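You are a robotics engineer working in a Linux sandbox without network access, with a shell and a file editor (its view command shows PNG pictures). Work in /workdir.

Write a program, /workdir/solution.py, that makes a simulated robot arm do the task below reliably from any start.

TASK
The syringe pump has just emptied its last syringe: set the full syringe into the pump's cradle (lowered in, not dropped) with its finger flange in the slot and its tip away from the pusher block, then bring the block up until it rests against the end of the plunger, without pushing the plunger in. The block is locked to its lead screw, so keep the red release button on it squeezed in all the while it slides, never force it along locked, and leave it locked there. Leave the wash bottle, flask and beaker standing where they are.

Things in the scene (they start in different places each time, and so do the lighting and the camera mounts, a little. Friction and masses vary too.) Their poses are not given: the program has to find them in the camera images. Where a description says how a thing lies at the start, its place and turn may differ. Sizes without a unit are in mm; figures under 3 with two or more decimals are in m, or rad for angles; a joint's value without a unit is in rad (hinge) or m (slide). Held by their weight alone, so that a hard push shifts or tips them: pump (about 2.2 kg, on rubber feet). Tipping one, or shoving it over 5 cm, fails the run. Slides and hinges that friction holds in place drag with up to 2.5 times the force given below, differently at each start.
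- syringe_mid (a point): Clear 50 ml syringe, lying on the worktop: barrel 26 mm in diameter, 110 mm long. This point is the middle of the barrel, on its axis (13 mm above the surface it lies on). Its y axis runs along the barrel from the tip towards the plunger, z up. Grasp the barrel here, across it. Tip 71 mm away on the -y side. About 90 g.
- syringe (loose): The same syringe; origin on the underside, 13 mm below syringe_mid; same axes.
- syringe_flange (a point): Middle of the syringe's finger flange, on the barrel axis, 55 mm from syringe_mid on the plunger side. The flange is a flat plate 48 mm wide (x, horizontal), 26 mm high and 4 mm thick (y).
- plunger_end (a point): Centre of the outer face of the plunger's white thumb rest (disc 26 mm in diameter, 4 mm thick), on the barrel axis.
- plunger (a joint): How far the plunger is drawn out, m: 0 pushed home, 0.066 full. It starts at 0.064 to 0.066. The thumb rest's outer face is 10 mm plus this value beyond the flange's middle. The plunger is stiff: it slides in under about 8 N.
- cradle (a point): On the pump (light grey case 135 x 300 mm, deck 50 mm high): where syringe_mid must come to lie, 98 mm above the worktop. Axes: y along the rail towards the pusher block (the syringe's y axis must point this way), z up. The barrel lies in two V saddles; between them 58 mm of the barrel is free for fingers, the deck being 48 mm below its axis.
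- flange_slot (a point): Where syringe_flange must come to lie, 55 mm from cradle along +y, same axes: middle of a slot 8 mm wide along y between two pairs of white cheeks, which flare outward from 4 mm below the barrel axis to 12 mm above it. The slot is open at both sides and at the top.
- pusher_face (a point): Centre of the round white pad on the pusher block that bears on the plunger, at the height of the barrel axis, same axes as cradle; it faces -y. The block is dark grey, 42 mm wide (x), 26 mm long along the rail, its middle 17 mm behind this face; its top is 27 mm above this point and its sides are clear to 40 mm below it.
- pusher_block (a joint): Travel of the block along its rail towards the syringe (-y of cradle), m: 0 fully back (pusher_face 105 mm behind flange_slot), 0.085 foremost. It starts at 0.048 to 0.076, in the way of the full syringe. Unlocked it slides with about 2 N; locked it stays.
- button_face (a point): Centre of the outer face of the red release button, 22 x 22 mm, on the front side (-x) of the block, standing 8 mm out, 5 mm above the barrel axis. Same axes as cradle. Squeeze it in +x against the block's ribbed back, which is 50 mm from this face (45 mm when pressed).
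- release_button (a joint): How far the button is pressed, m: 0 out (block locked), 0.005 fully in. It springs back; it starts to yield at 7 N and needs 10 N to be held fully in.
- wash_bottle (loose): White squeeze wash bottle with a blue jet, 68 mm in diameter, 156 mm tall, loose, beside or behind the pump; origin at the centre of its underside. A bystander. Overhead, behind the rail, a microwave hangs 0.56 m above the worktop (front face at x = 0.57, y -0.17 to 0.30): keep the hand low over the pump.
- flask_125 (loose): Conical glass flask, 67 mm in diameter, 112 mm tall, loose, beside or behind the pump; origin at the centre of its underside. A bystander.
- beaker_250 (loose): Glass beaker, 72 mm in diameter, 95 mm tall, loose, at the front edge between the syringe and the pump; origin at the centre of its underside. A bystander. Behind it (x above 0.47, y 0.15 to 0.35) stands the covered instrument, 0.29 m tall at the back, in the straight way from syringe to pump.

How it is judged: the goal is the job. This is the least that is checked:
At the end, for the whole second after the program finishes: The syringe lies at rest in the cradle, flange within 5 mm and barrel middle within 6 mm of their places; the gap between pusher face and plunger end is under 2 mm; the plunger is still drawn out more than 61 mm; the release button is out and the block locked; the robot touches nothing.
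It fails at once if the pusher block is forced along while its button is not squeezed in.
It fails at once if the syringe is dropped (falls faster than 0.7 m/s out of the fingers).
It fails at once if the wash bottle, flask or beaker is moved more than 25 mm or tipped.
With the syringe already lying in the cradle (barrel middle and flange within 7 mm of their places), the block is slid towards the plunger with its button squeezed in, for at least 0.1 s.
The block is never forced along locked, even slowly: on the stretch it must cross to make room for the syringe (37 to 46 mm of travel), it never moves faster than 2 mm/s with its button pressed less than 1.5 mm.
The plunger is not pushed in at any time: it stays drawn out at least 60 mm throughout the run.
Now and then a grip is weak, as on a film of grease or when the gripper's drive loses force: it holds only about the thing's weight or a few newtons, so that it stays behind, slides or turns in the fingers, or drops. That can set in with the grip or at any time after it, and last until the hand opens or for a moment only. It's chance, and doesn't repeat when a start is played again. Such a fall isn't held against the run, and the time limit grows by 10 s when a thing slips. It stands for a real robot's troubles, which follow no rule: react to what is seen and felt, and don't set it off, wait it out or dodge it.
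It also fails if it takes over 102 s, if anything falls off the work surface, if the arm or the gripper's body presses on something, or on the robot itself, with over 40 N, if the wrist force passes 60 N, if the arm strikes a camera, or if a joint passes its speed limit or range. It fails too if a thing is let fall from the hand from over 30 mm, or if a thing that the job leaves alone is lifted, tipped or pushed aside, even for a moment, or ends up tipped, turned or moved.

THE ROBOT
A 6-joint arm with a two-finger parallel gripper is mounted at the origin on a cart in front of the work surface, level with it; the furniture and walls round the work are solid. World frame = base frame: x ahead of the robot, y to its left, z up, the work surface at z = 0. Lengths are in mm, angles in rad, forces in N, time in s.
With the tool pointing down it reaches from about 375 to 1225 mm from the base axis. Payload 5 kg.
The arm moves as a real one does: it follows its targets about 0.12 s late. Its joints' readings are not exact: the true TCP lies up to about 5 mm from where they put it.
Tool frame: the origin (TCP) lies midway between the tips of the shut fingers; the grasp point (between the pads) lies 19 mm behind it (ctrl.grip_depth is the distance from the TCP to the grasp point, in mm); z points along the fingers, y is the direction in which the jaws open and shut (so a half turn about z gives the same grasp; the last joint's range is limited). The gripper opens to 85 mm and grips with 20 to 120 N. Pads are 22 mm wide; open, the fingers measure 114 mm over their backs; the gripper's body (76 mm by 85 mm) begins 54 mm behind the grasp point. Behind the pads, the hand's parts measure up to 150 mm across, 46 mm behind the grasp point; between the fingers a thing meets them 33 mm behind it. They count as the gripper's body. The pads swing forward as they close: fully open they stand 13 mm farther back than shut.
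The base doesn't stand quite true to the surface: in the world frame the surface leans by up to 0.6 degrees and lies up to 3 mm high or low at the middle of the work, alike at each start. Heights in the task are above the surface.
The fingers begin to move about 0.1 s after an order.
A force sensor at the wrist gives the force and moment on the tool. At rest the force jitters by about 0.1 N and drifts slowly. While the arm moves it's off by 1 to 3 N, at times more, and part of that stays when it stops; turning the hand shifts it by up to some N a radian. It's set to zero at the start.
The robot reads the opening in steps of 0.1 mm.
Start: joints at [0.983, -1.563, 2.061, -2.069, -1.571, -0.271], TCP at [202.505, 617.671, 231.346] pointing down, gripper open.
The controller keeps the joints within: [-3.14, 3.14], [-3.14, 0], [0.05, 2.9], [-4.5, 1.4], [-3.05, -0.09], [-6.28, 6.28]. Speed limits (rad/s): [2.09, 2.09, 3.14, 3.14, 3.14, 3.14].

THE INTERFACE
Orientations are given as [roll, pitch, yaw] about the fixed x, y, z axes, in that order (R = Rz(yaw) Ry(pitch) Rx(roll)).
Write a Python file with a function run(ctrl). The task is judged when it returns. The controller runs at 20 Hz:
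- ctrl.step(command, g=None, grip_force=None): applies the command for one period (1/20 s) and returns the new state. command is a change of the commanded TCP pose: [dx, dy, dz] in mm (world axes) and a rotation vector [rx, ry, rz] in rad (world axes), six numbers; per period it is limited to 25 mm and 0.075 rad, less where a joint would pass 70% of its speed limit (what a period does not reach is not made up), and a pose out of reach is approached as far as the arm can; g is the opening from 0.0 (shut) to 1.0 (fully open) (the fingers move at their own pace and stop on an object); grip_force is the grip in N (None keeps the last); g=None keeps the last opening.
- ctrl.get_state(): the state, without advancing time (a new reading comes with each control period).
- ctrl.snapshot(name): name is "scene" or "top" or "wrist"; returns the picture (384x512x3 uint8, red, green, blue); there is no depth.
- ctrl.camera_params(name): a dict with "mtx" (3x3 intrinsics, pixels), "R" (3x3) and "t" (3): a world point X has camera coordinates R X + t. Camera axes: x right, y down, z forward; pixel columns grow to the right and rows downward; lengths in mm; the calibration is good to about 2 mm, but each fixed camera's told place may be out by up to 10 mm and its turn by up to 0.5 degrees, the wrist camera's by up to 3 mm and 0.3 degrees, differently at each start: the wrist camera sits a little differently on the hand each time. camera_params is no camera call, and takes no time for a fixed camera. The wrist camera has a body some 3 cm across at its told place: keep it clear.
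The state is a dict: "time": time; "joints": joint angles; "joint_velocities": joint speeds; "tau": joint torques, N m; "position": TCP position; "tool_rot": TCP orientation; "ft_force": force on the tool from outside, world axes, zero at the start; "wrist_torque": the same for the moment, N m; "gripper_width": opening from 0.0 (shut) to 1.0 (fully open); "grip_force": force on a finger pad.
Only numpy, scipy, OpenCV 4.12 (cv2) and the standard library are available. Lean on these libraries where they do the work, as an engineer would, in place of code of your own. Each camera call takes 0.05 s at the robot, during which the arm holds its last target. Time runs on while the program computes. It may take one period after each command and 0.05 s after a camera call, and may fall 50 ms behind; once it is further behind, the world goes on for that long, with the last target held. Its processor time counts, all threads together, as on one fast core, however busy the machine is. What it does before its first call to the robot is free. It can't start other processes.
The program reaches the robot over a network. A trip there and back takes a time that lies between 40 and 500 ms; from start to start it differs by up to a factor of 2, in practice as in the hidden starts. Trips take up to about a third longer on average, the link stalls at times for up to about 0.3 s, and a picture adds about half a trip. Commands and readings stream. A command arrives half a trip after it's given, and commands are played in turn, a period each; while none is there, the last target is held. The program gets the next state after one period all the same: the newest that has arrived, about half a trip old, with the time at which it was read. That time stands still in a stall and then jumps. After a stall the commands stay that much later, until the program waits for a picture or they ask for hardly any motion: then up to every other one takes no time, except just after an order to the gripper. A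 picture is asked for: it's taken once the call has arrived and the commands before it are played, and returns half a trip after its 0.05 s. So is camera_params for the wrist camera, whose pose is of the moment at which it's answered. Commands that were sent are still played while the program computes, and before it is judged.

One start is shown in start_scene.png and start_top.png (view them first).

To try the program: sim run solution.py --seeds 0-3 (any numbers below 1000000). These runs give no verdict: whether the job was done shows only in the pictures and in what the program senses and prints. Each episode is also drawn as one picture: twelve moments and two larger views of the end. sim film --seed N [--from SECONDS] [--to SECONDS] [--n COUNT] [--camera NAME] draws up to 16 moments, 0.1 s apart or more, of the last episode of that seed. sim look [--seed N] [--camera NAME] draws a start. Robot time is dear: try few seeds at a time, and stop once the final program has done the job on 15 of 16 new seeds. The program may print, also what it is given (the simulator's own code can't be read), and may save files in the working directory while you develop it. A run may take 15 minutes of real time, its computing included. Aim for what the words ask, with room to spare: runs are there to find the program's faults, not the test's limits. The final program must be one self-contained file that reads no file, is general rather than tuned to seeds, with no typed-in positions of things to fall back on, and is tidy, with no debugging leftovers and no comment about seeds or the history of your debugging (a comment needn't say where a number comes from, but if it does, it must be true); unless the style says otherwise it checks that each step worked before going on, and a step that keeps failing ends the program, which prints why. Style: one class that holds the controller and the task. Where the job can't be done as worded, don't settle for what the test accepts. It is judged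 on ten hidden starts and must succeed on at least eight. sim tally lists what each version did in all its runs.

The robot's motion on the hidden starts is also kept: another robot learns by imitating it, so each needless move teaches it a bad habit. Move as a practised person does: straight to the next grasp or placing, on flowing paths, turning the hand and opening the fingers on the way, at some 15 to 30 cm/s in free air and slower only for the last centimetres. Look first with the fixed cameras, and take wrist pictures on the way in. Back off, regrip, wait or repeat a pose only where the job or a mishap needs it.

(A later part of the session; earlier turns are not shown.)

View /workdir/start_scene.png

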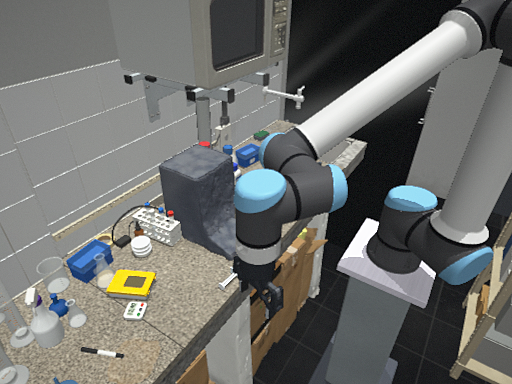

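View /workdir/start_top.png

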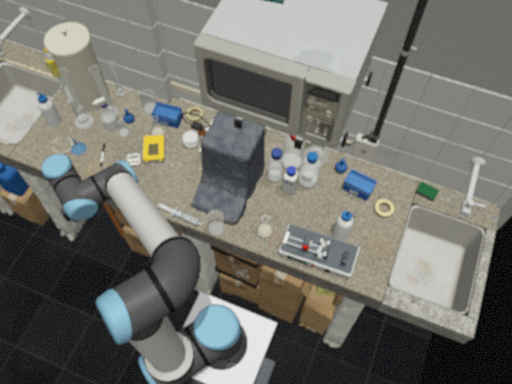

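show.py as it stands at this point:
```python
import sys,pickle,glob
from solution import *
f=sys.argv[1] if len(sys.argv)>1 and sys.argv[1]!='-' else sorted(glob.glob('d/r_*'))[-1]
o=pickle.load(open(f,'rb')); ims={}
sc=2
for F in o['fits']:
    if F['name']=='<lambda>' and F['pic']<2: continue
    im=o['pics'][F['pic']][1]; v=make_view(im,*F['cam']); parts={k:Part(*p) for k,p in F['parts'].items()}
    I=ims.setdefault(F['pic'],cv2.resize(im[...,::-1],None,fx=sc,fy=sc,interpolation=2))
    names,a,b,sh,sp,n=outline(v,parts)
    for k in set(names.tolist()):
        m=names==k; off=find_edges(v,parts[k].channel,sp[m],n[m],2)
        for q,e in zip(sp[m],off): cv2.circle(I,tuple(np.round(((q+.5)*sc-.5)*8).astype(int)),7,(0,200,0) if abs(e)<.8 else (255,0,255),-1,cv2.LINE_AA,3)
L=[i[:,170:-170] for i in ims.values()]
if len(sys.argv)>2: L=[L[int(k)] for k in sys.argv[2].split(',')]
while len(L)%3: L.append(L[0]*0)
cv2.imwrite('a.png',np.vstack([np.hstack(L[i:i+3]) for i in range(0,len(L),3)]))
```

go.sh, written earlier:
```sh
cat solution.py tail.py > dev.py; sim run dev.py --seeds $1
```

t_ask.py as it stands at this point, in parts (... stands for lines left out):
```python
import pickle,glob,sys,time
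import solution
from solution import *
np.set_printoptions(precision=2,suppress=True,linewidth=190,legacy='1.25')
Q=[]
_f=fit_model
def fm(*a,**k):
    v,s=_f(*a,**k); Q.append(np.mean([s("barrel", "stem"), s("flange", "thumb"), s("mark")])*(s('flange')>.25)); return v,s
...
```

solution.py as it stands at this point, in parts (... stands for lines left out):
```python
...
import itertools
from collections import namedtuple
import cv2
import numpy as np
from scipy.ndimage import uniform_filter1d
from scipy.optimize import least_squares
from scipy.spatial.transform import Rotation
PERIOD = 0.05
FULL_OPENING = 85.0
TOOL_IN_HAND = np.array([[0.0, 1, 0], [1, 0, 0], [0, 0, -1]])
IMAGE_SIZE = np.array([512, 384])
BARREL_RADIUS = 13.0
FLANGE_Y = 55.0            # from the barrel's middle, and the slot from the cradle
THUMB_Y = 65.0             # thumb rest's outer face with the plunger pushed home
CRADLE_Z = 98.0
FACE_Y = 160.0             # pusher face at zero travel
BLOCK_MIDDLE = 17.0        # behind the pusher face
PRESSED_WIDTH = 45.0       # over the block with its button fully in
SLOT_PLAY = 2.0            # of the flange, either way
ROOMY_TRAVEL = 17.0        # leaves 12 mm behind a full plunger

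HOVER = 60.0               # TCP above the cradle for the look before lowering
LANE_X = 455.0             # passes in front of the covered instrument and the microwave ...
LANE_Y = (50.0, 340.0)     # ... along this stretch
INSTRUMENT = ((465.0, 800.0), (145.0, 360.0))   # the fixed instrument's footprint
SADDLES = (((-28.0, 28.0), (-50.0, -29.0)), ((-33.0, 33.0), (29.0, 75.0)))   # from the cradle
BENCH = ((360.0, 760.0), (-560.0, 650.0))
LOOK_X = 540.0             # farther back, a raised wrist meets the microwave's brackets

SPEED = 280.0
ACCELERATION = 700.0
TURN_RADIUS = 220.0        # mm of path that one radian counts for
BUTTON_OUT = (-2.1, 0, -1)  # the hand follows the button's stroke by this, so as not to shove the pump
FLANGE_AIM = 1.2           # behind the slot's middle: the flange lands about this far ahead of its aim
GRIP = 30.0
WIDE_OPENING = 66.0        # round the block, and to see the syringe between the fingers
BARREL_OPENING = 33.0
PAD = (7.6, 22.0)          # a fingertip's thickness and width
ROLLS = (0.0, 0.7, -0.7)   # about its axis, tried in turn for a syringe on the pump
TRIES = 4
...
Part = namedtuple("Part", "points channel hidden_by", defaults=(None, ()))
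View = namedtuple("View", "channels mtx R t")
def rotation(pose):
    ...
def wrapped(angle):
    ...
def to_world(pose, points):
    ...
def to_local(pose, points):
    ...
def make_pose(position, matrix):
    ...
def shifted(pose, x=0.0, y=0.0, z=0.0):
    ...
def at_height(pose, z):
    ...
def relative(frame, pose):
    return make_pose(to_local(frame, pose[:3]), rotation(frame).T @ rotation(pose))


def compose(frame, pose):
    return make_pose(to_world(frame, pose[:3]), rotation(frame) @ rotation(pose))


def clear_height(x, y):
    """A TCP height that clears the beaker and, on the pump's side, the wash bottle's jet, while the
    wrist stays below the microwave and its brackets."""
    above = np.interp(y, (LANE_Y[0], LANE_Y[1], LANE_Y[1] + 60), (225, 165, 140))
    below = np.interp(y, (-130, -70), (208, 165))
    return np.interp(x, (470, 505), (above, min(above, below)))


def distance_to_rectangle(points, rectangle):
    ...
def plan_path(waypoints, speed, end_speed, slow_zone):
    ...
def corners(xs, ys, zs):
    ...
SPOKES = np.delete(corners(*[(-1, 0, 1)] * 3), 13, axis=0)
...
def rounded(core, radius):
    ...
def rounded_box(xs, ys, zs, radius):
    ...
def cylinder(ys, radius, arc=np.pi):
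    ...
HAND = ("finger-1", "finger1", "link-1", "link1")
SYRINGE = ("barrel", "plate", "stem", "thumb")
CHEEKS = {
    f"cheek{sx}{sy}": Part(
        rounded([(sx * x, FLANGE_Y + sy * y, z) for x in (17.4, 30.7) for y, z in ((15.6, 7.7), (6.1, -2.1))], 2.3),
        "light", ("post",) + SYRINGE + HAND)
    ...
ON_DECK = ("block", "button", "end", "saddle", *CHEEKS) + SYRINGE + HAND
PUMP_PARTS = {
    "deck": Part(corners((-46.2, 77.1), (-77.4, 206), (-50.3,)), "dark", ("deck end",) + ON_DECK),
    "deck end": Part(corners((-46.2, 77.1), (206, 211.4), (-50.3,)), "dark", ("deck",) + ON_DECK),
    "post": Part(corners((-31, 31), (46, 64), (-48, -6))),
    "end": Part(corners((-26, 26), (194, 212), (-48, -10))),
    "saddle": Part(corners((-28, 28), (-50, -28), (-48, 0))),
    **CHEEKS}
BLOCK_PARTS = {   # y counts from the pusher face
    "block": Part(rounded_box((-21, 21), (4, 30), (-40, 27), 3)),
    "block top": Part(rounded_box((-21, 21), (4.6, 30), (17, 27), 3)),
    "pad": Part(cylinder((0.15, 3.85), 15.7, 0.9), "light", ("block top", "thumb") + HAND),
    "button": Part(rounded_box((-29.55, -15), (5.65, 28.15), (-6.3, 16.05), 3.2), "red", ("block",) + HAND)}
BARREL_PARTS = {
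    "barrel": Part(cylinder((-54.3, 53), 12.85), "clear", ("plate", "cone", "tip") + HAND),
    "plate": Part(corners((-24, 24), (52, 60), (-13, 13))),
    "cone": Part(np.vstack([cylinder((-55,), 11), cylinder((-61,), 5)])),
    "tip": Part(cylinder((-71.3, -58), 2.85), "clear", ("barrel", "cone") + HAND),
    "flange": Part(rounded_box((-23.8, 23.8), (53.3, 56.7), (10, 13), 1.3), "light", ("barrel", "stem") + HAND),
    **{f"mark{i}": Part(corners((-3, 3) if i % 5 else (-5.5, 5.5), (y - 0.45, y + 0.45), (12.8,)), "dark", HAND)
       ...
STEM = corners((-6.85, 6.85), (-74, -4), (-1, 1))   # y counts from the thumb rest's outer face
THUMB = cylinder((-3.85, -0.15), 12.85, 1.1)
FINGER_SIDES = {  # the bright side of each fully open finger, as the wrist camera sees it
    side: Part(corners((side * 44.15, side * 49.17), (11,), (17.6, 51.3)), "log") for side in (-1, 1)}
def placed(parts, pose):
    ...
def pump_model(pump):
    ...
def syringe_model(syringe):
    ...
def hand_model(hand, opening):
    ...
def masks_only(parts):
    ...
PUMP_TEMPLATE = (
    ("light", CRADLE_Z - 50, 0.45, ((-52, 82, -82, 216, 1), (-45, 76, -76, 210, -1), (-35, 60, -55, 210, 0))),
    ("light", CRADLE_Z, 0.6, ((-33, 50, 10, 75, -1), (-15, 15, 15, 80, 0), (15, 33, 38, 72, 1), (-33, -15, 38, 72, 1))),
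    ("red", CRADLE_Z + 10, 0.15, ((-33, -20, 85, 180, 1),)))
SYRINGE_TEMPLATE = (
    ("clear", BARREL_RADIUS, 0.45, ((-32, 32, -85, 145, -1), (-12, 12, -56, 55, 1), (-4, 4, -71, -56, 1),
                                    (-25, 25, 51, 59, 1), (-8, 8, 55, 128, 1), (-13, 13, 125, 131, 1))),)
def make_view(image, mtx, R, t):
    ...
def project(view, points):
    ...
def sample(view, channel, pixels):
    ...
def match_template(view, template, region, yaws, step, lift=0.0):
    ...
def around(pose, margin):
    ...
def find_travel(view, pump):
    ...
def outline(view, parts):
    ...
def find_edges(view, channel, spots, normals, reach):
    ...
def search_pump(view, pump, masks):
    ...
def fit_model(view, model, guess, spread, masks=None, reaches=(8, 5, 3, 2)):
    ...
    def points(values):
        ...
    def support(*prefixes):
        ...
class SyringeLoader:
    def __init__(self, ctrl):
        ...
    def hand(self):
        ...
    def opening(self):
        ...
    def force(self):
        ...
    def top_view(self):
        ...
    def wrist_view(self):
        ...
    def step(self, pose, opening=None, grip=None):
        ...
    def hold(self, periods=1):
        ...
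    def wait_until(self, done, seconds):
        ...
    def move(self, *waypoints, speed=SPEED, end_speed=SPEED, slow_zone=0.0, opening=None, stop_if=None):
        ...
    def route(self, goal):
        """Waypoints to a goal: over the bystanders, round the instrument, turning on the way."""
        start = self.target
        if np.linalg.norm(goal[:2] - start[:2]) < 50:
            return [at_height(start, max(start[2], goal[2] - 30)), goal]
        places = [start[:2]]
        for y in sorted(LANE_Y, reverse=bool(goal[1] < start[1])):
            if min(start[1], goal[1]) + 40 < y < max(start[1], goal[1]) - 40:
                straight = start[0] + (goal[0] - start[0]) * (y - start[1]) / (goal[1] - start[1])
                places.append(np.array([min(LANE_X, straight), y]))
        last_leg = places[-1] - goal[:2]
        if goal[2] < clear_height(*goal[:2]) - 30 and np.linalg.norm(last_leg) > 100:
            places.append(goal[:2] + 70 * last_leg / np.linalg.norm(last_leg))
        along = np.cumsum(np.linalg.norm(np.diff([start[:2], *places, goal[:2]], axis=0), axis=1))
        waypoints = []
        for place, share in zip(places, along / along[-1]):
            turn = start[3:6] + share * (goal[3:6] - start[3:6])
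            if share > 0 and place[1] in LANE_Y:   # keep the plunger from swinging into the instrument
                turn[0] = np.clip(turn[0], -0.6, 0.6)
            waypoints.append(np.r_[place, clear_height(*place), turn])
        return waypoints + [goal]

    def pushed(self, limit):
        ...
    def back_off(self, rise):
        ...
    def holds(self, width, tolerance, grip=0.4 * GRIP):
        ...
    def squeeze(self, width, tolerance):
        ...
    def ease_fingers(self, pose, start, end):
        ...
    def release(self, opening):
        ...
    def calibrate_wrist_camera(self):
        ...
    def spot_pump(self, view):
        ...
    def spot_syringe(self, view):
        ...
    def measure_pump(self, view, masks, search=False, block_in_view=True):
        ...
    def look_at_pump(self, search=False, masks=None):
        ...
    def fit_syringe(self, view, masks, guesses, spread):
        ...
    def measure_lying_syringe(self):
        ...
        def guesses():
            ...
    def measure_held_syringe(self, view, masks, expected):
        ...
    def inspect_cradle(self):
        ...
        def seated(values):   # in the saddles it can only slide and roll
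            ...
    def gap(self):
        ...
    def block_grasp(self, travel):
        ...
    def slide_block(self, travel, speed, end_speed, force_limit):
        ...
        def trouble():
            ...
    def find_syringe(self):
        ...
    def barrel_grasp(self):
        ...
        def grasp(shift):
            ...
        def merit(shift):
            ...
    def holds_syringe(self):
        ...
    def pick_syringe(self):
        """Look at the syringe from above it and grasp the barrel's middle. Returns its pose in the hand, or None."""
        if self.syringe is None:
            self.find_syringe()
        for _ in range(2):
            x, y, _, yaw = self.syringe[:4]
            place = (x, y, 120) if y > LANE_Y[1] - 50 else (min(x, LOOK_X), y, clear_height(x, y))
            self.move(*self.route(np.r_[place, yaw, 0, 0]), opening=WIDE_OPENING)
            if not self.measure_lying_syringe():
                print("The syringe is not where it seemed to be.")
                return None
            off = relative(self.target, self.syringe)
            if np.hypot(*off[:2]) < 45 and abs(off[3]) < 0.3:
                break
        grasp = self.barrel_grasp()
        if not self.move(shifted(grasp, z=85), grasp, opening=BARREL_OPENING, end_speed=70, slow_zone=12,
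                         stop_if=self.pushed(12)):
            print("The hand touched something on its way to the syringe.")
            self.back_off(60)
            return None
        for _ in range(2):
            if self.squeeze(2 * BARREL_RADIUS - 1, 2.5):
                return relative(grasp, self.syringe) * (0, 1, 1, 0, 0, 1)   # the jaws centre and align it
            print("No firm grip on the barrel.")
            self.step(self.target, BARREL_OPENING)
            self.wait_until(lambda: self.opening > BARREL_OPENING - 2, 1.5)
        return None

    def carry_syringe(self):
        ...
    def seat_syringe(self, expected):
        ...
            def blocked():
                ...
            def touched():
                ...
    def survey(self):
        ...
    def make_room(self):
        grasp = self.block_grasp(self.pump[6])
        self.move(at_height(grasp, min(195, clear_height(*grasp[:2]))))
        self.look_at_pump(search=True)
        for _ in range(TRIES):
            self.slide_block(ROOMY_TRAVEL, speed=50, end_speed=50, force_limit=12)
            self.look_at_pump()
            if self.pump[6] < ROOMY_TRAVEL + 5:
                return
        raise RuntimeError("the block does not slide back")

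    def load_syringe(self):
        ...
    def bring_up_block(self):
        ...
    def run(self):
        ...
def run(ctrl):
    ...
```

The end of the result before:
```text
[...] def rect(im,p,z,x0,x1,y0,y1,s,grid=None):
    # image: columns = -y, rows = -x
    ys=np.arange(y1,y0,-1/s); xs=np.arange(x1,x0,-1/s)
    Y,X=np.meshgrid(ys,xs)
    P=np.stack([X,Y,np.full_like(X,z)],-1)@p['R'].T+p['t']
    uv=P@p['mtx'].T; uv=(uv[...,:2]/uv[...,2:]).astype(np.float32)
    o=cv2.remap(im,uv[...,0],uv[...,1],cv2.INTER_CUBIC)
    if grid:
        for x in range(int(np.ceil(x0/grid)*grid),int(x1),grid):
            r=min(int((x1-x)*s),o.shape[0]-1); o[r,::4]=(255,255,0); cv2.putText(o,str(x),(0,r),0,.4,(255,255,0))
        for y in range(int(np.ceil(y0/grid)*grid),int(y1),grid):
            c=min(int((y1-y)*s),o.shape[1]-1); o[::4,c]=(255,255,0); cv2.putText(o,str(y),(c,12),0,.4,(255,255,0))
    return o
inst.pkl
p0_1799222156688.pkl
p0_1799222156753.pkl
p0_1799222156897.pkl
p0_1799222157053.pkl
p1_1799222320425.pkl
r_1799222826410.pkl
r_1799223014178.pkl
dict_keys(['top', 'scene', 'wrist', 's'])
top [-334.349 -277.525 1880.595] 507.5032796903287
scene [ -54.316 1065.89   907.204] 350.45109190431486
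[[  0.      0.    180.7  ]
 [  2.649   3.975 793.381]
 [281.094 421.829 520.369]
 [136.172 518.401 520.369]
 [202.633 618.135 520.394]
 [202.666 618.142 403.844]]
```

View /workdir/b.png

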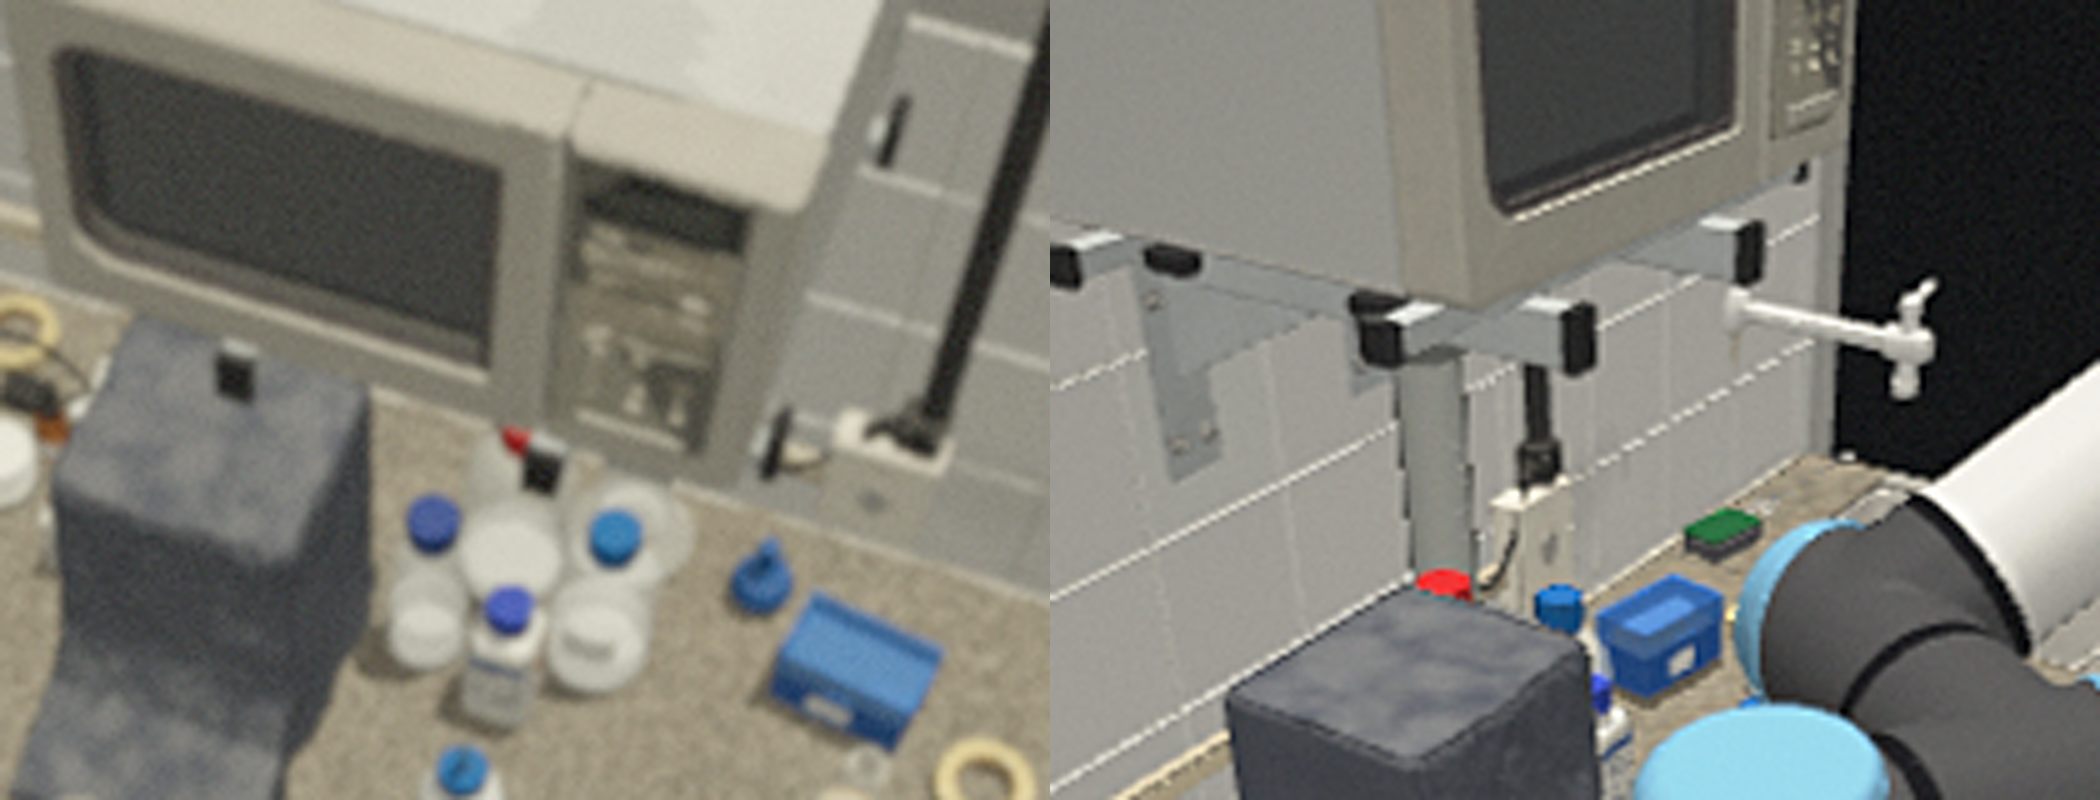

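```bash
cd /workdir && cat > t_br.py <<'E'
import pickle,glob,numpy as np,cv2
from solution import *
np.set_printoptions(precision=1,suppress=True,linewidth=170)
o=pickle.load(open(sorted(glob.glob('d/p0*'))[0],'rb'))
P=lambda p:p['mtx']@np.c_[p['R'],p['t']]
def tri(a,b):
    a=(np.array(a)+.5)/5-.5+(190,40); b=(np.array(b)-(1050,0)+.5)/5-.5+(130,20)
    X=cv2.triangulatePoints(P(o['top'][1]),P(o['scene'][1]),a,b); X=X[:,0]/X[3,0]
    u=P(o['top'][1])@X; return X[:3],u[:2]/u[2]-a
print(tri((236,375),(1578,338)),tri((542,472),(1748,252)))
print('top/bottom',tri((542,452),(1750,222)),tri((540,492),(1748,284)))
print('corner',tri((45,280),(1470,305)),tri((725,485),(1840,150)))
print('side',tri((776,443),(1800,172)))
p=o['top'][1]; C=-p['R'].T@p['t']
for px in ((776,443),(786,410),(768,476)):
    d=p['R'].T@np.linalg.solve(p['mtx'],np.r_[(np.array(px)+.5)/5-.5+(190,40),1]); print([C+d*(z-C[2])/d[2] for z in (520,540,560)])
im=cv2.imread('pics/look_134.png')[...,::-1].copy(); print(im.shape)
S=SyringeLoader.__new__(SyringeLoader); S.spot_pump(make_view(im,p['mtx'],p['R'],p['t'])); print(S.pump,S.block_grasp(S.pump[6]))
E
python3 t_br.py
```

```text
(array([586.8, 184.5, 518.3]), array([-0. , -0.2])) (array([587.5, -29.9, 514.8]), array([ 0. , -0.5]))
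top/bottom (array([586.8, -29. , 536.8]), array([ 0. , -0.4])) (array([587.3, -29.8, 492.1]), array([ 0. , -0.5]))
corner (array([572. , 308.7, 578.8]), array([0. , 0.1])) (array([ 583.8, -149.1,  562.1]), array([-0. ,  0.1]))
side (array([ 636.7, -169.1,  539.7]), array([-0. ,  1.4]))
[array([ 656.5, -166. ,  520. ]), array([ 641.9, -167.7,  540. ]), array([ 627.4, -169.3,  560. ])]
[array([ 683.9, -164.5,  520. ]), array([ 668.9, -166.2,  540. ]), array([ 654. , -167.9,  560. ])]
[array([ 629.9, -168.7,  520. ]), array([ 615.7, -170.3,  540. ]), array([ 601.6, -171.9,  560. ])]
(384, 512, 3)
[ 540. -235.   98.    0.    0.    0.   72.] [ 538.2 -130.    84.     0.     0.     0. ]
```

```bash
cd /workdir && (cat solution.py; cat <<'E'

def run(ctrl):
    S=SyringeLoader(ctrl); v=S.top_view(); S.spot_pump(v); print(S.pump.round(2),S.block_grasp(S.pump[6]).round(1))
    C=-v.R.T@v.t; d=v.R.T@np.linalg.solve(v.mtx,np.r_[294,145,1]); print([(C+d*(z-C[2])/d[2]).round() for z in (520,540,560)])
E
) > probe3.py; sim run probe3.py --seeds 303
```

```text
seed 303: ran (1.58 s)
  peaks (forces smoothed over 0.04 s; joint_speed as a share of its limit): {'wrist_N': 0.03, 'joint_speed': 0.0}
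  printed:
    [ 585. -245.   98.    0.    0.    0.   72.] [ 583.2 -140.    84.     0.     0.     0. ]
    [array([576., -37., 520.]), array([562., -40., 540.]), array([549., -44., 560.])]
1 run
```

```bash
cd /workdir && cp solution.py sol_before.py && python3 - <<'E'
s=open('solution.py').read()
s=s.replace('''LOOK_X = 540.0             # farther back, a raised wrist meets the microwave's brackets
''','')
s=s.replace('''INSTRUMENT = (''','''RAISED_X = 510.0           # farther back, a raised wrist can meet the microwave's brackets
BRACKET = ((580.0, 900.0), (-45.0, 200.0))      # these, in plan view
INSTRUMENT = (''',1)
s=s.replace('''    below = np.interp(y, (-130, -70), (208, 165))
    return np.interp(x, (470, 505), (above, min(above, below)))
''','''    below = np.interp(distance_to_rectangle(np.array([[x, y]]), BRACKET), (55, 70), (130, 208))
    return np.interp(x, (470, RAISED_X), (above, min(above, below)))
''')
s=s.replace('''        places = [start[:2]]
''','''        places = [start[:2]]
        if start[0] > RAISED_X and goal[1] > LANE_Y[0] > start[1]:   # out from under the brackets first
            places.append(np.array([RAISED_X - 20, start[1] + 20]))
''')
s=s.replace('''(min(x, LOOK_X), y, clear_height(x, y))
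''','''self.raised(x, y)
''')
s=s.replace('''            place = (x, y, 120) if y > LANE_Y[1] - 50 else self.raised(x, y)
''','''            place = (x, y, 120) if y > LANE_Y[1] - 50 else (min(x, RAISED_X), y, clear_height(RAISED_X, y))
''')
s=s.replace('''            if np.hypot(*off[:2]) < 45 and abs(off[3]) < 0.3:''','''            if np.hypot(*off[:2]) < 45 and abs(off[3]) < 0.3:''')
s=s.replace('''        self.move(at_height(grasp, min(195, clear_height(*grasp[:2]))))
''','''        self.move(np.r_[min(grasp[0], RAISED_X), grasp[1], 195, grasp[3:]])
''')
open('solution.py','w').write(s)
E
cat > t_clear.py <<'E'
import importlib,sys,itertools,numpy as np
np.set_printoptions(precision=1,suppress=True,linewidth=170)
BOX=[((582,900),(-41,-19),(492,538)),((582,900),(174,196),(492,538)),((625,680),(-180,340),(520,560)),((570,900),(-170,300),(560,900))]
def clear(P):
    out=[]
    for b in BOX:
        lo,hi=np.transpose(b); c=P[:,:3]+(0,0,289); d=np.maximum(np.maximum(lo-c,c-hi),0)
        out.append((np.hypot(np.maximum(np.hypot(d[:,0],d[:,1])-30,0),np.maximum(d[:,2]-36,0))-22).min())
    return min(out)
for mod in ('sol_before','solution'):
    M=importlib.import_module(mod); W={}
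    for x,y,yaw,tr,ex,ey in itertools.product((520,545,565,590),(-215,-240,-290),(-.06,.1,.24),(48,76),(-20,25),(-20,20)):
        if x-160*np.sin(yaw)>570: continue
        S=M.SyringeLoader.__new__(M.SyringeLoader); S.target=np.array([202.5,617.7,231.3,-.3,0,0]); P=[]
        def step(p,*a): P.append(p); S.target=np.array(p[:6])
        S.step=step
        def rec(n):
            c=clear(np.array(P)); P.clear()
            if c<W.get(n,(1e9,))[0]: W[n]=(round(c,1),x,y,yaw,tr,ex,ey)
        S.pump=np.array([x+ex,y+ey,98,yaw,0,0,tr]); g=S.block_grasp(tr)
        S.move(M.at_height(g,min(195,M.clear_height(*g[:2]))) if mod=='sol_before' else np.r_[min(g[0],M.RAISED_X),g[1],195,g[3:]]); rec('look')
        S.pump=np.array([x,y,96,yaw,0,0,tr]); g=S.block_grasp(tr); S.move(M.shifted(g,z=50),g); rec('down'); S.move(S.block_grasp(17)); rec('slide')
        S.move(*S.route(np.array([480,450,120,0,0,0.]))); rec('leave'); S.target[2]=5
        S.move(*S.route(M.shifted(S.pump,z=60))); rec('carry'); S.target[2]=88
        S.move(M.shifted(S.target,z=40),M.shifted(S.pump,y=58,z=55)); rec('inspect'); g=S.block_grasp(17); S.move(M.shifted(g,z=50),g); rec('down2')
    print(mod); [print('  ',k,v) for k,v in W.items()]
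E
python3 t_clear.py
```

```text
sol_before
   look (np.float64(-22.0), 545, -215, -0.06, 48, 25, 20)
   down (np.float64(-19.9), 590, -215, 0.24, 48, 25, 20)
   slide (np.float64(63.0), 545, -215, -0.06, 48, -20, -20)
   leave (np.float64(-10.8), 545, -215, -0.06, 48, -20, -20)
   carry (np.float64(1.0), 590, -290, 0.24, 48, -20, -20)
   inspect (np.float64(25.8), 590, -215, 0.24, 48, -20, -20)
   down2 (np.float64(15.8), 545, -215, -0.06, 76, 25, 20)
solution
   look (np.float64(24.3), 545, -215, -0.06, 48, 25, 20)
   down (np.float64(9.8), 590, -215, 0.24, 48, 25, 20)
   slide (np.float64(63.0), 545, -215, -0.06, 48, -20, -20)
   leave (np.float64(0.3), 545, -215, -0.06, 48, -20, -20)
   carry (np.float64(1.0), 590, -290, 0.24, 48, -20, -20)
   inspect (np.float64(25.8), 590, -215, 0.24, 48, -20, -20)
   down2 (np.float64(15.8), 545, -215, -0.06, 76, 25, 20)
```

```bash
cd /workdir && sed -i 's/(55, 70), (130, 208))/(55, 70), (130, 198))/; s/np.array(\[RAISED_X - 20, start\[1\] + 20\])/np.array([LANE_X + 15, start[1]])/' solution.py && python3 t_clear.py | tail -8; grep -n "def clear_height" -A8 solution.py; grep -n "def route" -A24 solution.py
```

```text
solution
   look (np.float64(24.3), 545, -215, -0.06, 48, 25, 20)
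   down (np.float64(9.8), 590, -215, 0.24, 48, 25, 20)
   slide (np.float64(63.0), 545, -215, -0.06, 48, -20, -20)
   leave (np.float64(4.6), 545, -215, -0.06, 76, 25, 20)
   carry (np.float64(5.7), 590, -215, 0.24, 76, 25, 20)
   inspect (np.float64(25.8), 590, -215, 0.24, 48, -20, -20)
   down2 (np.float64(15.8), 545, -215, -0.06, 76, 25, 20)
98:def clear_height(x, y):
99-    """A TCP height that clears the beaker and, on the pump's side, the wash bottle's jet, while the
100-    wrist stays below the microwave and its brackets."""
101-    above = np.interp(y, (LANE_Y[0], LANE_Y[1], LANE_Y[1] + 60), (225, 165, 140))
102-    below = np.interp(distance_to_rectangle(np.array([[x, y]]), BRACKET), (55, 70), (130, 198))
103-    return np.interp(x, (470, RAISED_X), (above, min(above, below)))
104-
105-
106-def distance_to_rectangle(points, rectangle):
475:    def route(self, goal):
476-        """Waypoints to a goal: over the bystanders, round the instrument, turning on the way."""
477-        start = self.target
478-        if np.linalg.norm(goal[:2] - start[:2]) < 50:
479-            return [at_height(start, max(start[2], goal[2] - 30)), goal]
480-        places = [start[:2]]
481-        if start[0] > RAISED_X and goal[1] > LANE_Y[0] > start[1]:   # out from under the brackets first
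482-            places.append(np.array([LANE_X + 15, start[1]]))
483-        for y in sorted(LANE_Y, reverse=bool(goal[1] < start[1])):
484-            if min(start[1], goal[1]) + 40 < y < max(start[1], goal[1]) - 40:
485-                straight = start[0] + (goal[0] - start[0]) * (y - start[1]) / (goal[1] - start[1])
486-                places.append(np.array([min(LANE_X, straight), y]))
487-        last_leg = places[-1] - goal[:2]
488-        if goal[2] < clear_height(*goal[:2]) - 30 and np.linalg.norm(last_leg) > 100:
489-            places.append(goal[:2] + 70 * last_leg / np.linalg.norm(last_leg))
490-        along = np.cumsum(np.linalg.norm(np.diff([start[:2], *places, goal[:2]], axis=0), axis=1))
491-        waypoints = []
492-        for place, share in zip(places, along / along[-1]):
493-            turn = start[3:6] + share * (goal[3:6] - start[3:6])
494-            if share > 0 and place[1] in LANE_Y:   # keep the plunger from swinging into the instrument
495-                turn[0] = np.clip(turn[0], -0.6, 0.6)
496-            waypoints.append(np.r_[place, clear_height(*place), turn])
497-        return waypoints + [goal]
498-
499-    def pushed(self, limit):
```

```bash
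cd /workdir && python3 - <<'E'
s=open('solution.py').read()
s=s.replace('''        if start[0] > RAISED_X and goal[1] > LANE_Y[0] > start[1]:   # out from under the brackets first
            places.append(np.array([LANE_X + 15, start[1]]))
''','''        if start[0] > RAISED_X and distance_to_rectangle(start[None], BRACKETS) < 100:
            places.append(np.array([LANE_X + 15, start[1]]))   # out from under them before rising
''')
s=s.replace("BRACKET = ((580.0, 900.0), (-45.0, 200.0))      # these, in plan view","BRACKETS = ((580.0, 900.0), (-45.0, 200.0))     # the span of these in plan view").replace("BRACKET)","BRACKETS)")
s=s.replace('''            place = (x, y, 120) if y > LANE_Y[1] - 50 else (min(x, RAISED_X), y, clear_height(RAISED_X, y))
            self.move(*self.route(np.r_[place, yaw, 0, 0]), opening=WIDE_OPENING)
''','''            height = 120
            if y < LANE_Y[1] - 50:   # among the bystanders
                x = min(x, RAISED_X)
                height = clear_height(x, y)
            self.move(*self.route(np.array([x, y, height, yaw, 0, 0])), opening=WIDE_OPENING)
''')
open('solution.py','w').write(s)
E
python3 t_clear.py | tail -7; awk 'length>120' solution.py; sh go.sh 303; python3 show.py -; python3 -c "
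import pickle,numpy as np,glob
np.set_printoptions(precision=3,suppress=True,linewidth=170)
L=pickle.load(open(sorted(glob.glob('d/r_*'))[-1],'rb'))
for f in L['fits']: print(f['pic'],f['name'],f['v'])"; ls -t pics | head -1
```

```text
   look (np.float64(24.3), 545, -215, -0.06, 48, 25, 20)
   down (np.float64(9.8), 590, -215, 0.24, 48, 25, 20)
   slide (np.float64(63.0), 545, -215, -0.06, 48, -20, -20)
   leave (np.float64(4.6), 545, -215, -0.06, 76, 25, 20)
   carry (np.float64(5.7), 590, -215, 0.24, 76, 25, 20)
   inspect (np.float64(25.8), 590, -215, 0.24, 48, -20, -20)
   down2 (np.float64(15.8), 545, -215, -0.06, 76, 25, 20)
seed 303: ran (27.94 s, 0.38 s of it while the program computed)
  peaks (forces smoothed over 0.04 s; joint_speed as a share of its limit): {'wrist_N': 10.62, 'joint_speed': 0.33}
  printed:
    Done: the block rests against the plunger, which is drawn out 64.4 mm.
    log d/r_1799225629940.pkl
seed 303 drawn, picture: /workdir/pics/film_58_303.png
1 run
1 <lambda> [ 1.684  2.407 -0.42 ]
2 pump_model [ 571.86  -242.928   95.896    0.014    0.004    0.002   70.674]
3 pump_model [ 571.987 -241.95    95.708    0.01     0.004    0.002   17.278]
4 syringe_model [457.263 443.621  12.591  -0.838  -0.004   0.001  65.   ]
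5 syringe_model [ 572.123 -242.649  164.574    0.011    0.013    0.006   65.   ]
5 pump_model [ 572.78  -242.114   95.567    0.01     0.004    0.002   17.278]
6 pump_model [ 572.372 -241.496   95.676    0.009    0.004    0.003   17.202]
6 syringe_model [ 572.259 -241.45    94.445    0.009    0.004   -0.001   65.   ]
6 <lambda> [ 0.661 -0.007 64.362]
7 pump_model [ 572.885 -242.916   95.955    0.006    0.004    0.003   31.39 ]
7 syringe_model [ 572.858 -243.475   95.763    0.005    0.01    -0.001   64.362]
7 <lambda> [-0.631 -0.007 64.418]
film_58_303.png
```

```bash
cd /workdir && sed -i 's/>570: continue/>588: continue/; s/(520,545,565,590)/(520,545,560,578,590)/; s/(-215,-240,-290)/(-215,-240,-265,-290)/' t_clear.py && python3 t_clear.py | tail -7
```

View /workdir/pics/film_58_303.png

```text
   look (np.float64(24.3), 578, -215, -0.06, 48, 25, 20)
   down (np.float64(-3.0), 578, -215, -0.06, 48, 25, 20)
   slide (np.float64(63.0), 545, -215, -0.06, 48, -20, -20)
   leave (np.float64(-10.6), 578, -215, -0.06, 48, -20, -20)
   carry (np.float64(5.7), 590, -215, 0.24, 76, 25, 20)
   inspect (np.float64(23.3), 590, -215, 0.1, 48, -20, -20)
   down2 (np.float64(11.8), 578, -215, -0.06, 48, -20, -20)
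```

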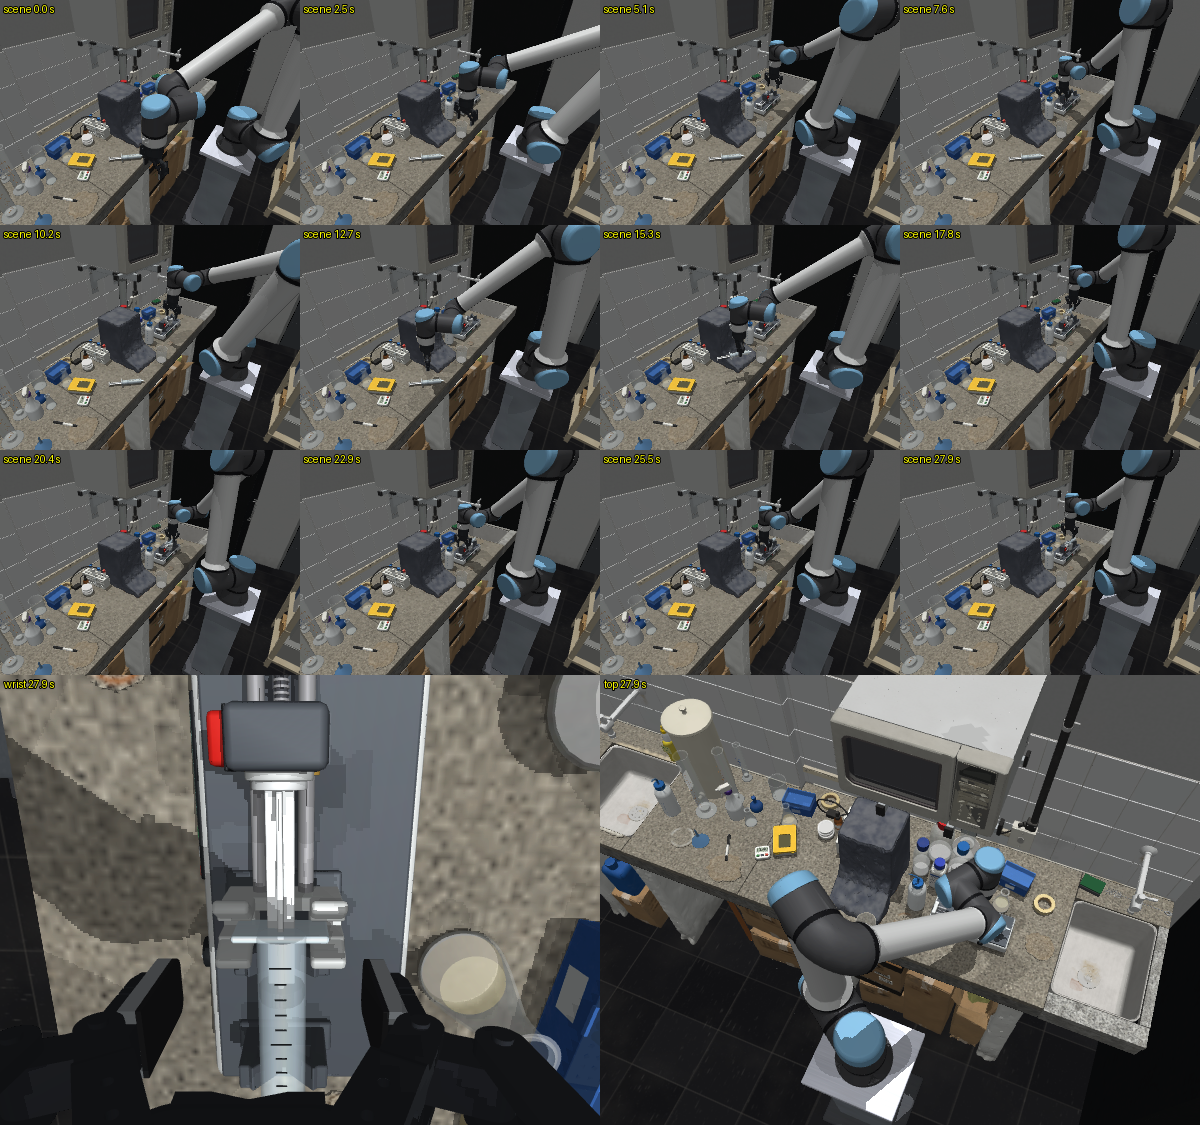

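```bash
cd /workdir && sim run solution.py --seeds 400-407 | grep -v -e "printed" -e drawn
```

```text
seed 400: ran (27.43 s, 0.33 s of it while the program computed)
  peaks (forces smoothed over 0.04 s; joint_speed as a share of its limit): {'wrist_N': 10.26, 'joint_speed': 0.36}
seed 401: ran (26.52 s, 0.33 s of it while the program computed)
  peaks (forces smoothed over 0.04 s; joint_speed as a share of its limit): {'wrist_N': 9.27, 'joint_speed': 0.33}
seed 402: ran (28.17 s, 0.34 s of it while the program computed)
  peaks (forces smoothed over 0.04 s; joint_speed as a share of its limit): {'wrist_N': 10.13, 'joint_speed': 0.39}
seed 403: ran (28.21 s, 0.35 s of it while the program computed)
  peaks (forces smoothed over 0.04 s; joint_speed as a share of its limit): {'wrist_N': 10.1, 'joint_speed': 0.35}
seed 404: ran (30.19 s, 0.24 s of it while the program computed)
  peaks (forces smoothed over 0.04 s; joint_speed as a share of its limit): {'wrist_N': 10.75, 'joint_speed': 0.34}
    The syringe slipped out of the fingers.
seed 405: ran (26.89 s, 0.28 s of it while the program computed)
  peaks (forces smoothed over 0.04 s; joint_speed as a share of its limit): {'wrist_N': 14.9, 'joint_speed': 0.37}
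seed 406: ran (27.77 s, 0.34 s of it while the program computed)
  peaks (forces smoothed over 0.04 s; joint_speed as a share of its limit): {'wrist_N': 9.31, 'joint_speed': 0.35}
seed 407: ran (27.02 s, 0.28 s of it while the program computed)
  peaks (forces smoothed over 0.04 s; joint_speed as a share of its limit): {'wrist_N': 11.39, 'joint_speed': 0.34}
8 run
```

```bash
cd /workdir && sim run solution.py --seeds 408-415 | grep -v -e "printed:" -e "picture:"; python3 - <<'E'
import glob,cv2,numpy as np,os
W=[];T=[]
for s in range(400,416):
    f=max(glob.glob(f'pics/film_*_{s}.png'),key=os.path.getmtime); im=cv2.imread(f)
    w=cv2.resize(im[675:1125,150:430],None,fx=.9,fy=.9).copy(); cv2.putText(w,str(s),(4,20),0,.6,(0,255,255),2); W.append(w)
    t=np.hstack([im[60:150,110:220],im[510:600,1010:1120]]); t=cv2.resize(t,None,fx=2.2,fy=2.2,interpolation=2); cv2.putText(t,str(s),(4,20),0,.6,(0,255,255),2); T.append(t)
cv2.imwrite('a.png',np.vstack([np.hstack(W[i:i+8]) for i in (0,8)]))
cv2.imwrite('b.png',np.vstack([np.hstack(T[i:i+4]) for i in range(0,16,4)]))
E
sim tally | tail -12; ls pics/film_*_404.png; sim film --seed 404 --from 12 --to 24 --n 16
```

View /workdir/a.png

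```text
seed 408: ran (27.89 s, 0.32 s of it while the program computed)
  peaks (forces smoothed over 0.04 s; joint_speed as a share of its limit): {'wrist_N': 9.9, 'joint_speed': 0.37}
    Done: the block rests against the plunger, which is drawn out 65.6 mm.
seed 409: ran (27.81 s, 0.34 s of it while the program computed)
  peaks (forces smoothed over 0.04 s; joint_speed as a share of its limit): {'wrist_N': 10.03, 'joint_speed': 0.38}
    Done: the block rests against the plunger, which is drawn out 64.4 mm.
seed 410: ran (26.82 s, 0.34 s of it while the program computed)
  peaks (forces smoothed over 0.04 s; joint_speed as a share of its limit): {'wrist_N': 11.46, 'joint_speed': 0.37}
    Done: the block rests against the plunger, which is drawn out 65.8 mm.
seed 411: ran (27.01 s, 0.33 s of it while the program computed)
  peaks (forces smoothed over 0.04 s; joint_speed as a share of its limit): {'wrist_N': 11.57, 'joint_speed': 0.36}
    Done: the block rests against the plunger, which is drawn out 65.0 mm.
seed 412: ran (26.66 s, 0.27 s of it while the program computed)
  peaks (forces smoothed over 0.04 s; joint_speed as a share of its limit): {'wrist_N': 10.53, 'joint_speed': 0.35}
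    Done: the block rests against the plunger, which is drawn out 66.0 mm.
seed 413: ran (27.47 s, 0.33 s of it while the program computed)
  peaks (forces smoothed over 0.04 s; joint_speed as a share of its limit): {'wrist_N': 15.04, 'joint_speed': 0.34}
    Done: the block rests against the plunger, which is drawn out 65.8 mm.
seed 414: ran (27.26 s, 0.33 s of it while the program computed)
  peaks (forces smoothed over 0.04 s; joint_speed as a share of its limit): {'wrist_N': 17.07, 'joint_speed': 0.33}
    Done: the block rests against the plunger, which is drawn out 66.3 mm.
seed 415: ran (27.31 s, 0.33 s of it while the program computed)
  peaks (forces smoothed over 0.04 s; joint_speed as a share of its limit): {'wrist_N': 17.88, 'joint_speed': 0.36}
    Done: the block rests against the plunger, which is drawn out 65.9 mm.
8 run
version 14, probe2.py: 1 runs, on seeds 4; peak wrist force 55 N, highest fall 0 mm, largest shift of a thing to be left alone 0 mm
version 15, dev.py: 6 runs, on seeds 23,100,125,165,183,218; peak wrist force 13 N, highest fall 0 mm, largest shift of a thing to be left alone 0 mm
version 16, dev_slack2.py: 1 runs, on seeds 25; peak wrist force 10 N, highest fall 0 mm, largest shift of a thing to be left alone 0 mm
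version 17, dev_drop.py: 1 runs, on seeds 24; peak wrist force 8 N, highest fall 64 mm, largest shift of a thing to be left alone 0 mm
version 18, dev_drop.py: 1 runs, on seeds 24; peak wrist force 7 N, highest fall 68 mm, largest shift of a thing to be left alone 0 mm
version 19, dev_drop.py: 1 runs, on seeds 24; peak wrist force 7 N, highest fall 72 mm, largest shift of a thing to be left alone 0 mm
version 20, dev_drop.py: 1 runs, on seeds 24; peak wrist force 9 N, highest fall 68 mm, largest shift of a thing to be left alone 0 mm
version 21, dev_drop.py: 1 runs, on seeds 26; peak wrist force 11 N, highest fall 78 mm, largest shift of a thing to be left alone 0 mm
version 22, solution.py: 8 runs, on seeds 300-307; peak wrist force 15 N, highest fall 0 mm, largest shift of a thing to be left alone 0 mm
version 23, probe3.py: 1 runs, on seeds 303; peak wrist force 0 N, highest fall 0 mm, largest shift of a thing to be left alone 0 mm
version 24, dev.py: 1 runs, on seeds 303; peak wrist force 11 N, highest fall 0 mm, largest shift of a thing to be left alone 0 mm
version 25, solution.py as it stands: 16 runs, on seeds 400-415; peak wrist force 18 N, highest fall 0 mm, largest shift of a thing to be left alone 0 mm
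pics/film_66_404.png
picture: /workdir/pics/part_3_404.png
```

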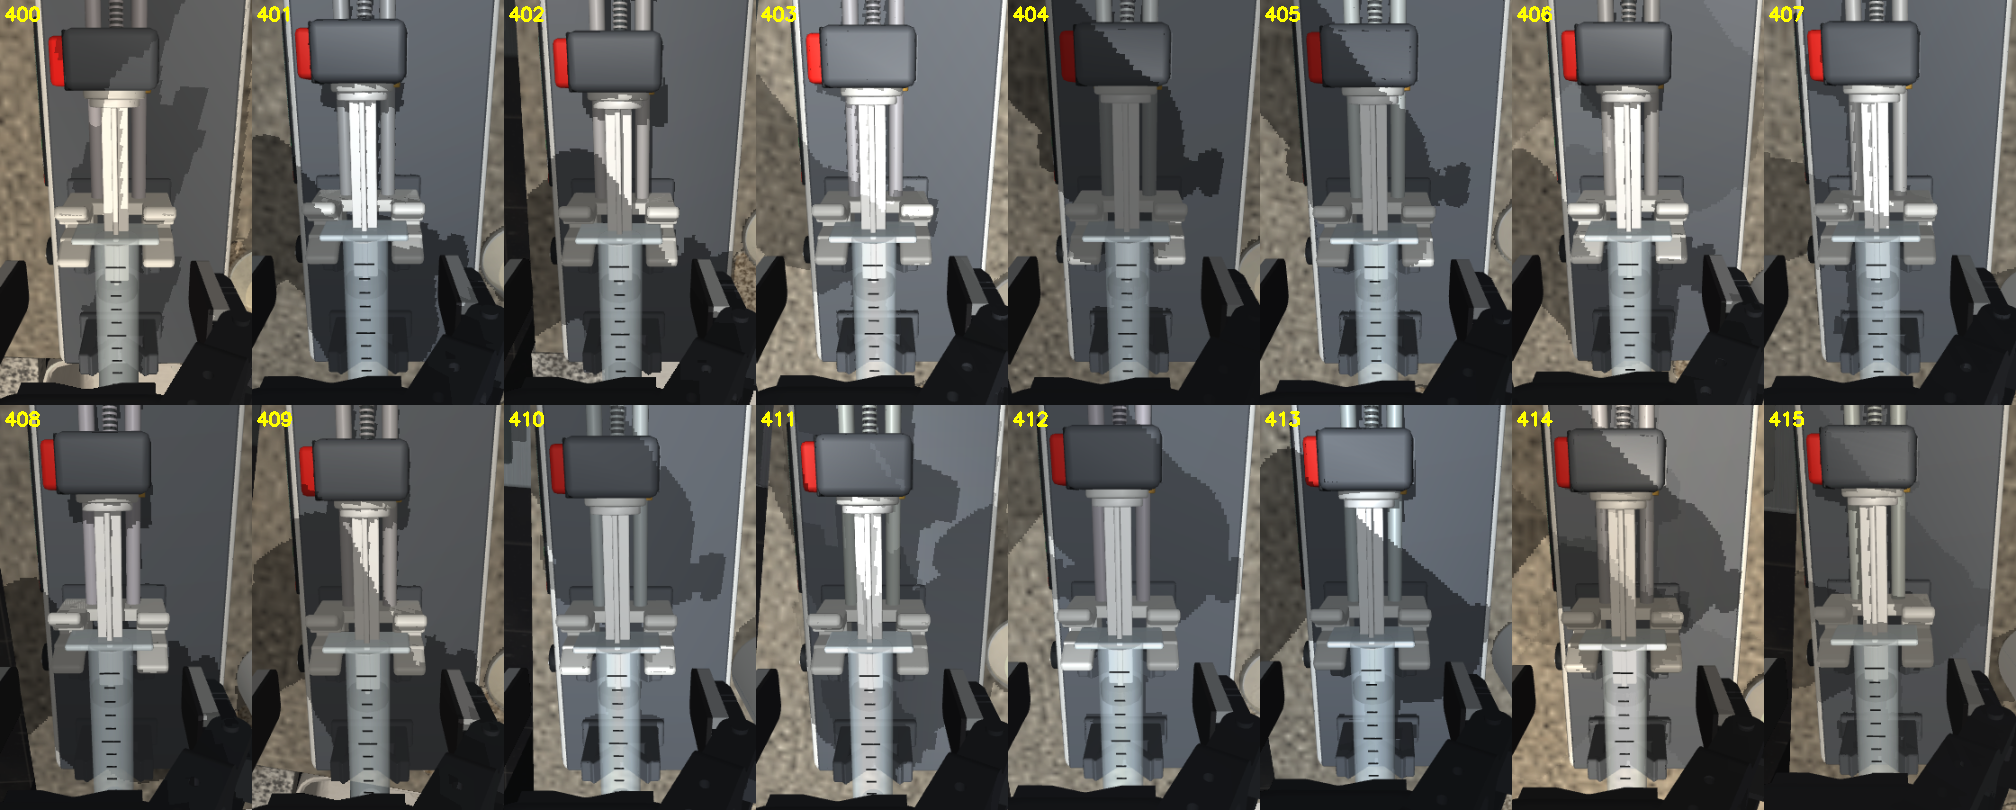

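View /workdir/pics/part_3_404.png

```bash
cd /workdir && grep -n -i -E "seed|debug|open\(|pickle" solution.py; sed -n 20,50p solution.py; python3 -c "import solution"
```

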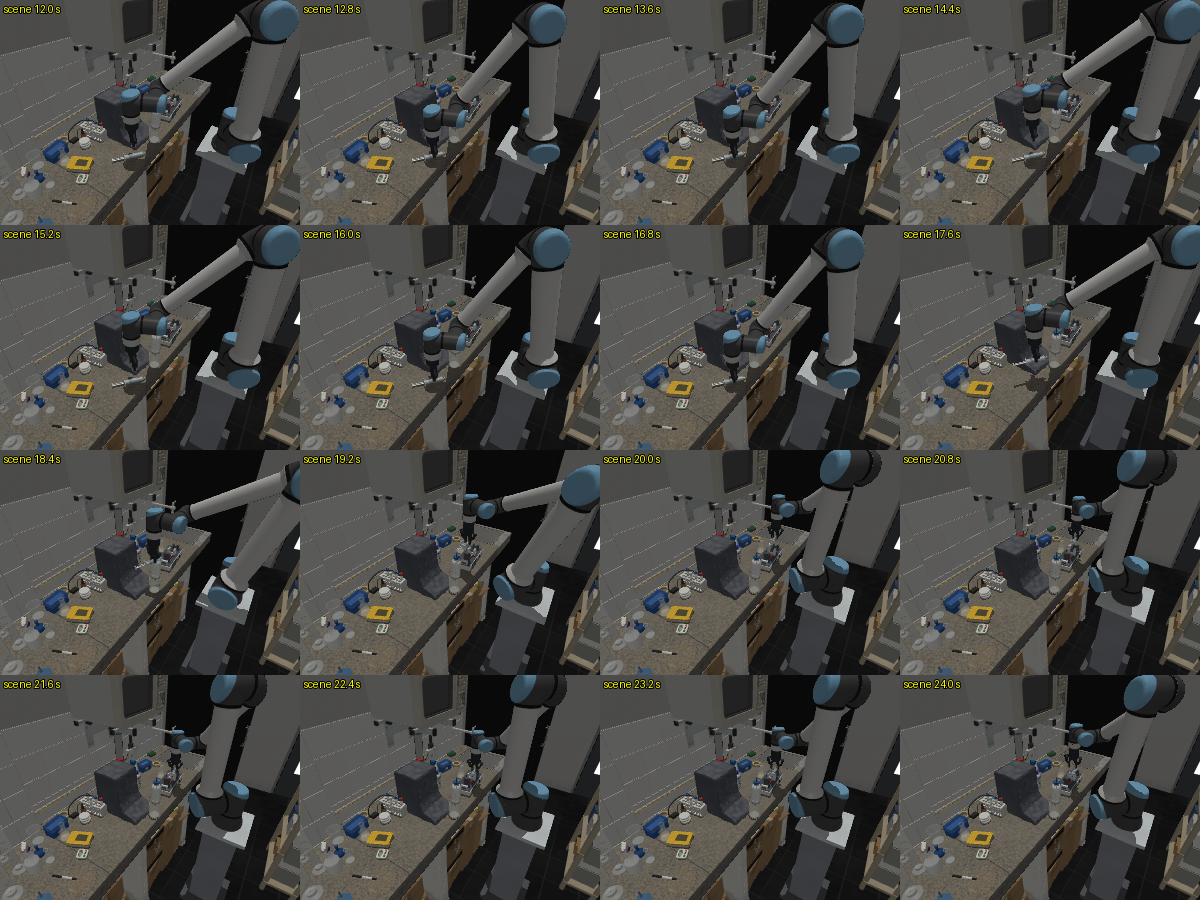

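```text
IMAGE_SIZE = np.array([512, 384])

BARREL_RADIUS = 13.0
FLANGE_Y = 55.0            # from the barrel's middle, and the slot from the cradle
THUMB_Y = 65.0             # thumb rest's outer face with the plunger pushed home
CRADLE_Z = 98.0
FACE_Y = 160.0             # pusher face at zero travel
BLOCK_MIDDLE = 17.0        # behind the pusher face
PRESSED_WIDTH = 45.0       # over the block with its button fully in
SLOT_PLAY = 2.0            # of the flange, either way
ROOMY_TRAVEL = 17.0        # leaves 12 mm behind a full plunger

HOVER = 60.0               # TCP above the cradle for the look before lowering
LANE_X = 455.0             # passes in front of the covered instrument and the microwave ...
LANE_Y = (50.0, 340.0)     # ... along this stretch
RAISED_X = 510.0           # farther back, a raised wrist can meet the microwave's brackets
BRACKETS = ((580.0, 900.0), (-45.0, 200.0))     # the span of these in plan view
INSTRUMENT = ((465.0, 800.0), (145.0, 360.0))   # the fixed instrument's footprint
SADDLES = (((-28.0, 28.0), (-50.0, -29.0)), ((-33.0, 33.0), (29.0, 75.0)))   # from the cradle
BENCH = ((360.0, 760.0), (-560.0, 650.0))

SPEED = 280.0
ACCELERATION = 700.0
TURN_RADIUS = 220.0        # mm of path that one radian counts for
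BUTTON_OUT = (-2.1, 0, -1)  # the hand follows the button's stroke by this, so as not to shove the pump
FLANGE_AIM = 1.2           # behind the slot's middle: the flange lands about this far ahead of its aim
GRIP = 30.0
WIDE_OPENING = 66.0        # round the block, and to see the syringe between the fingers
BARREL_OPENING = 33.0
PAD = (7.6, 22.0)          # a fingertip's thickness and width
ROLLS = (0.0, 0.7, -0.7)   # about its axis, tried in turn for a syringe on the pump
```

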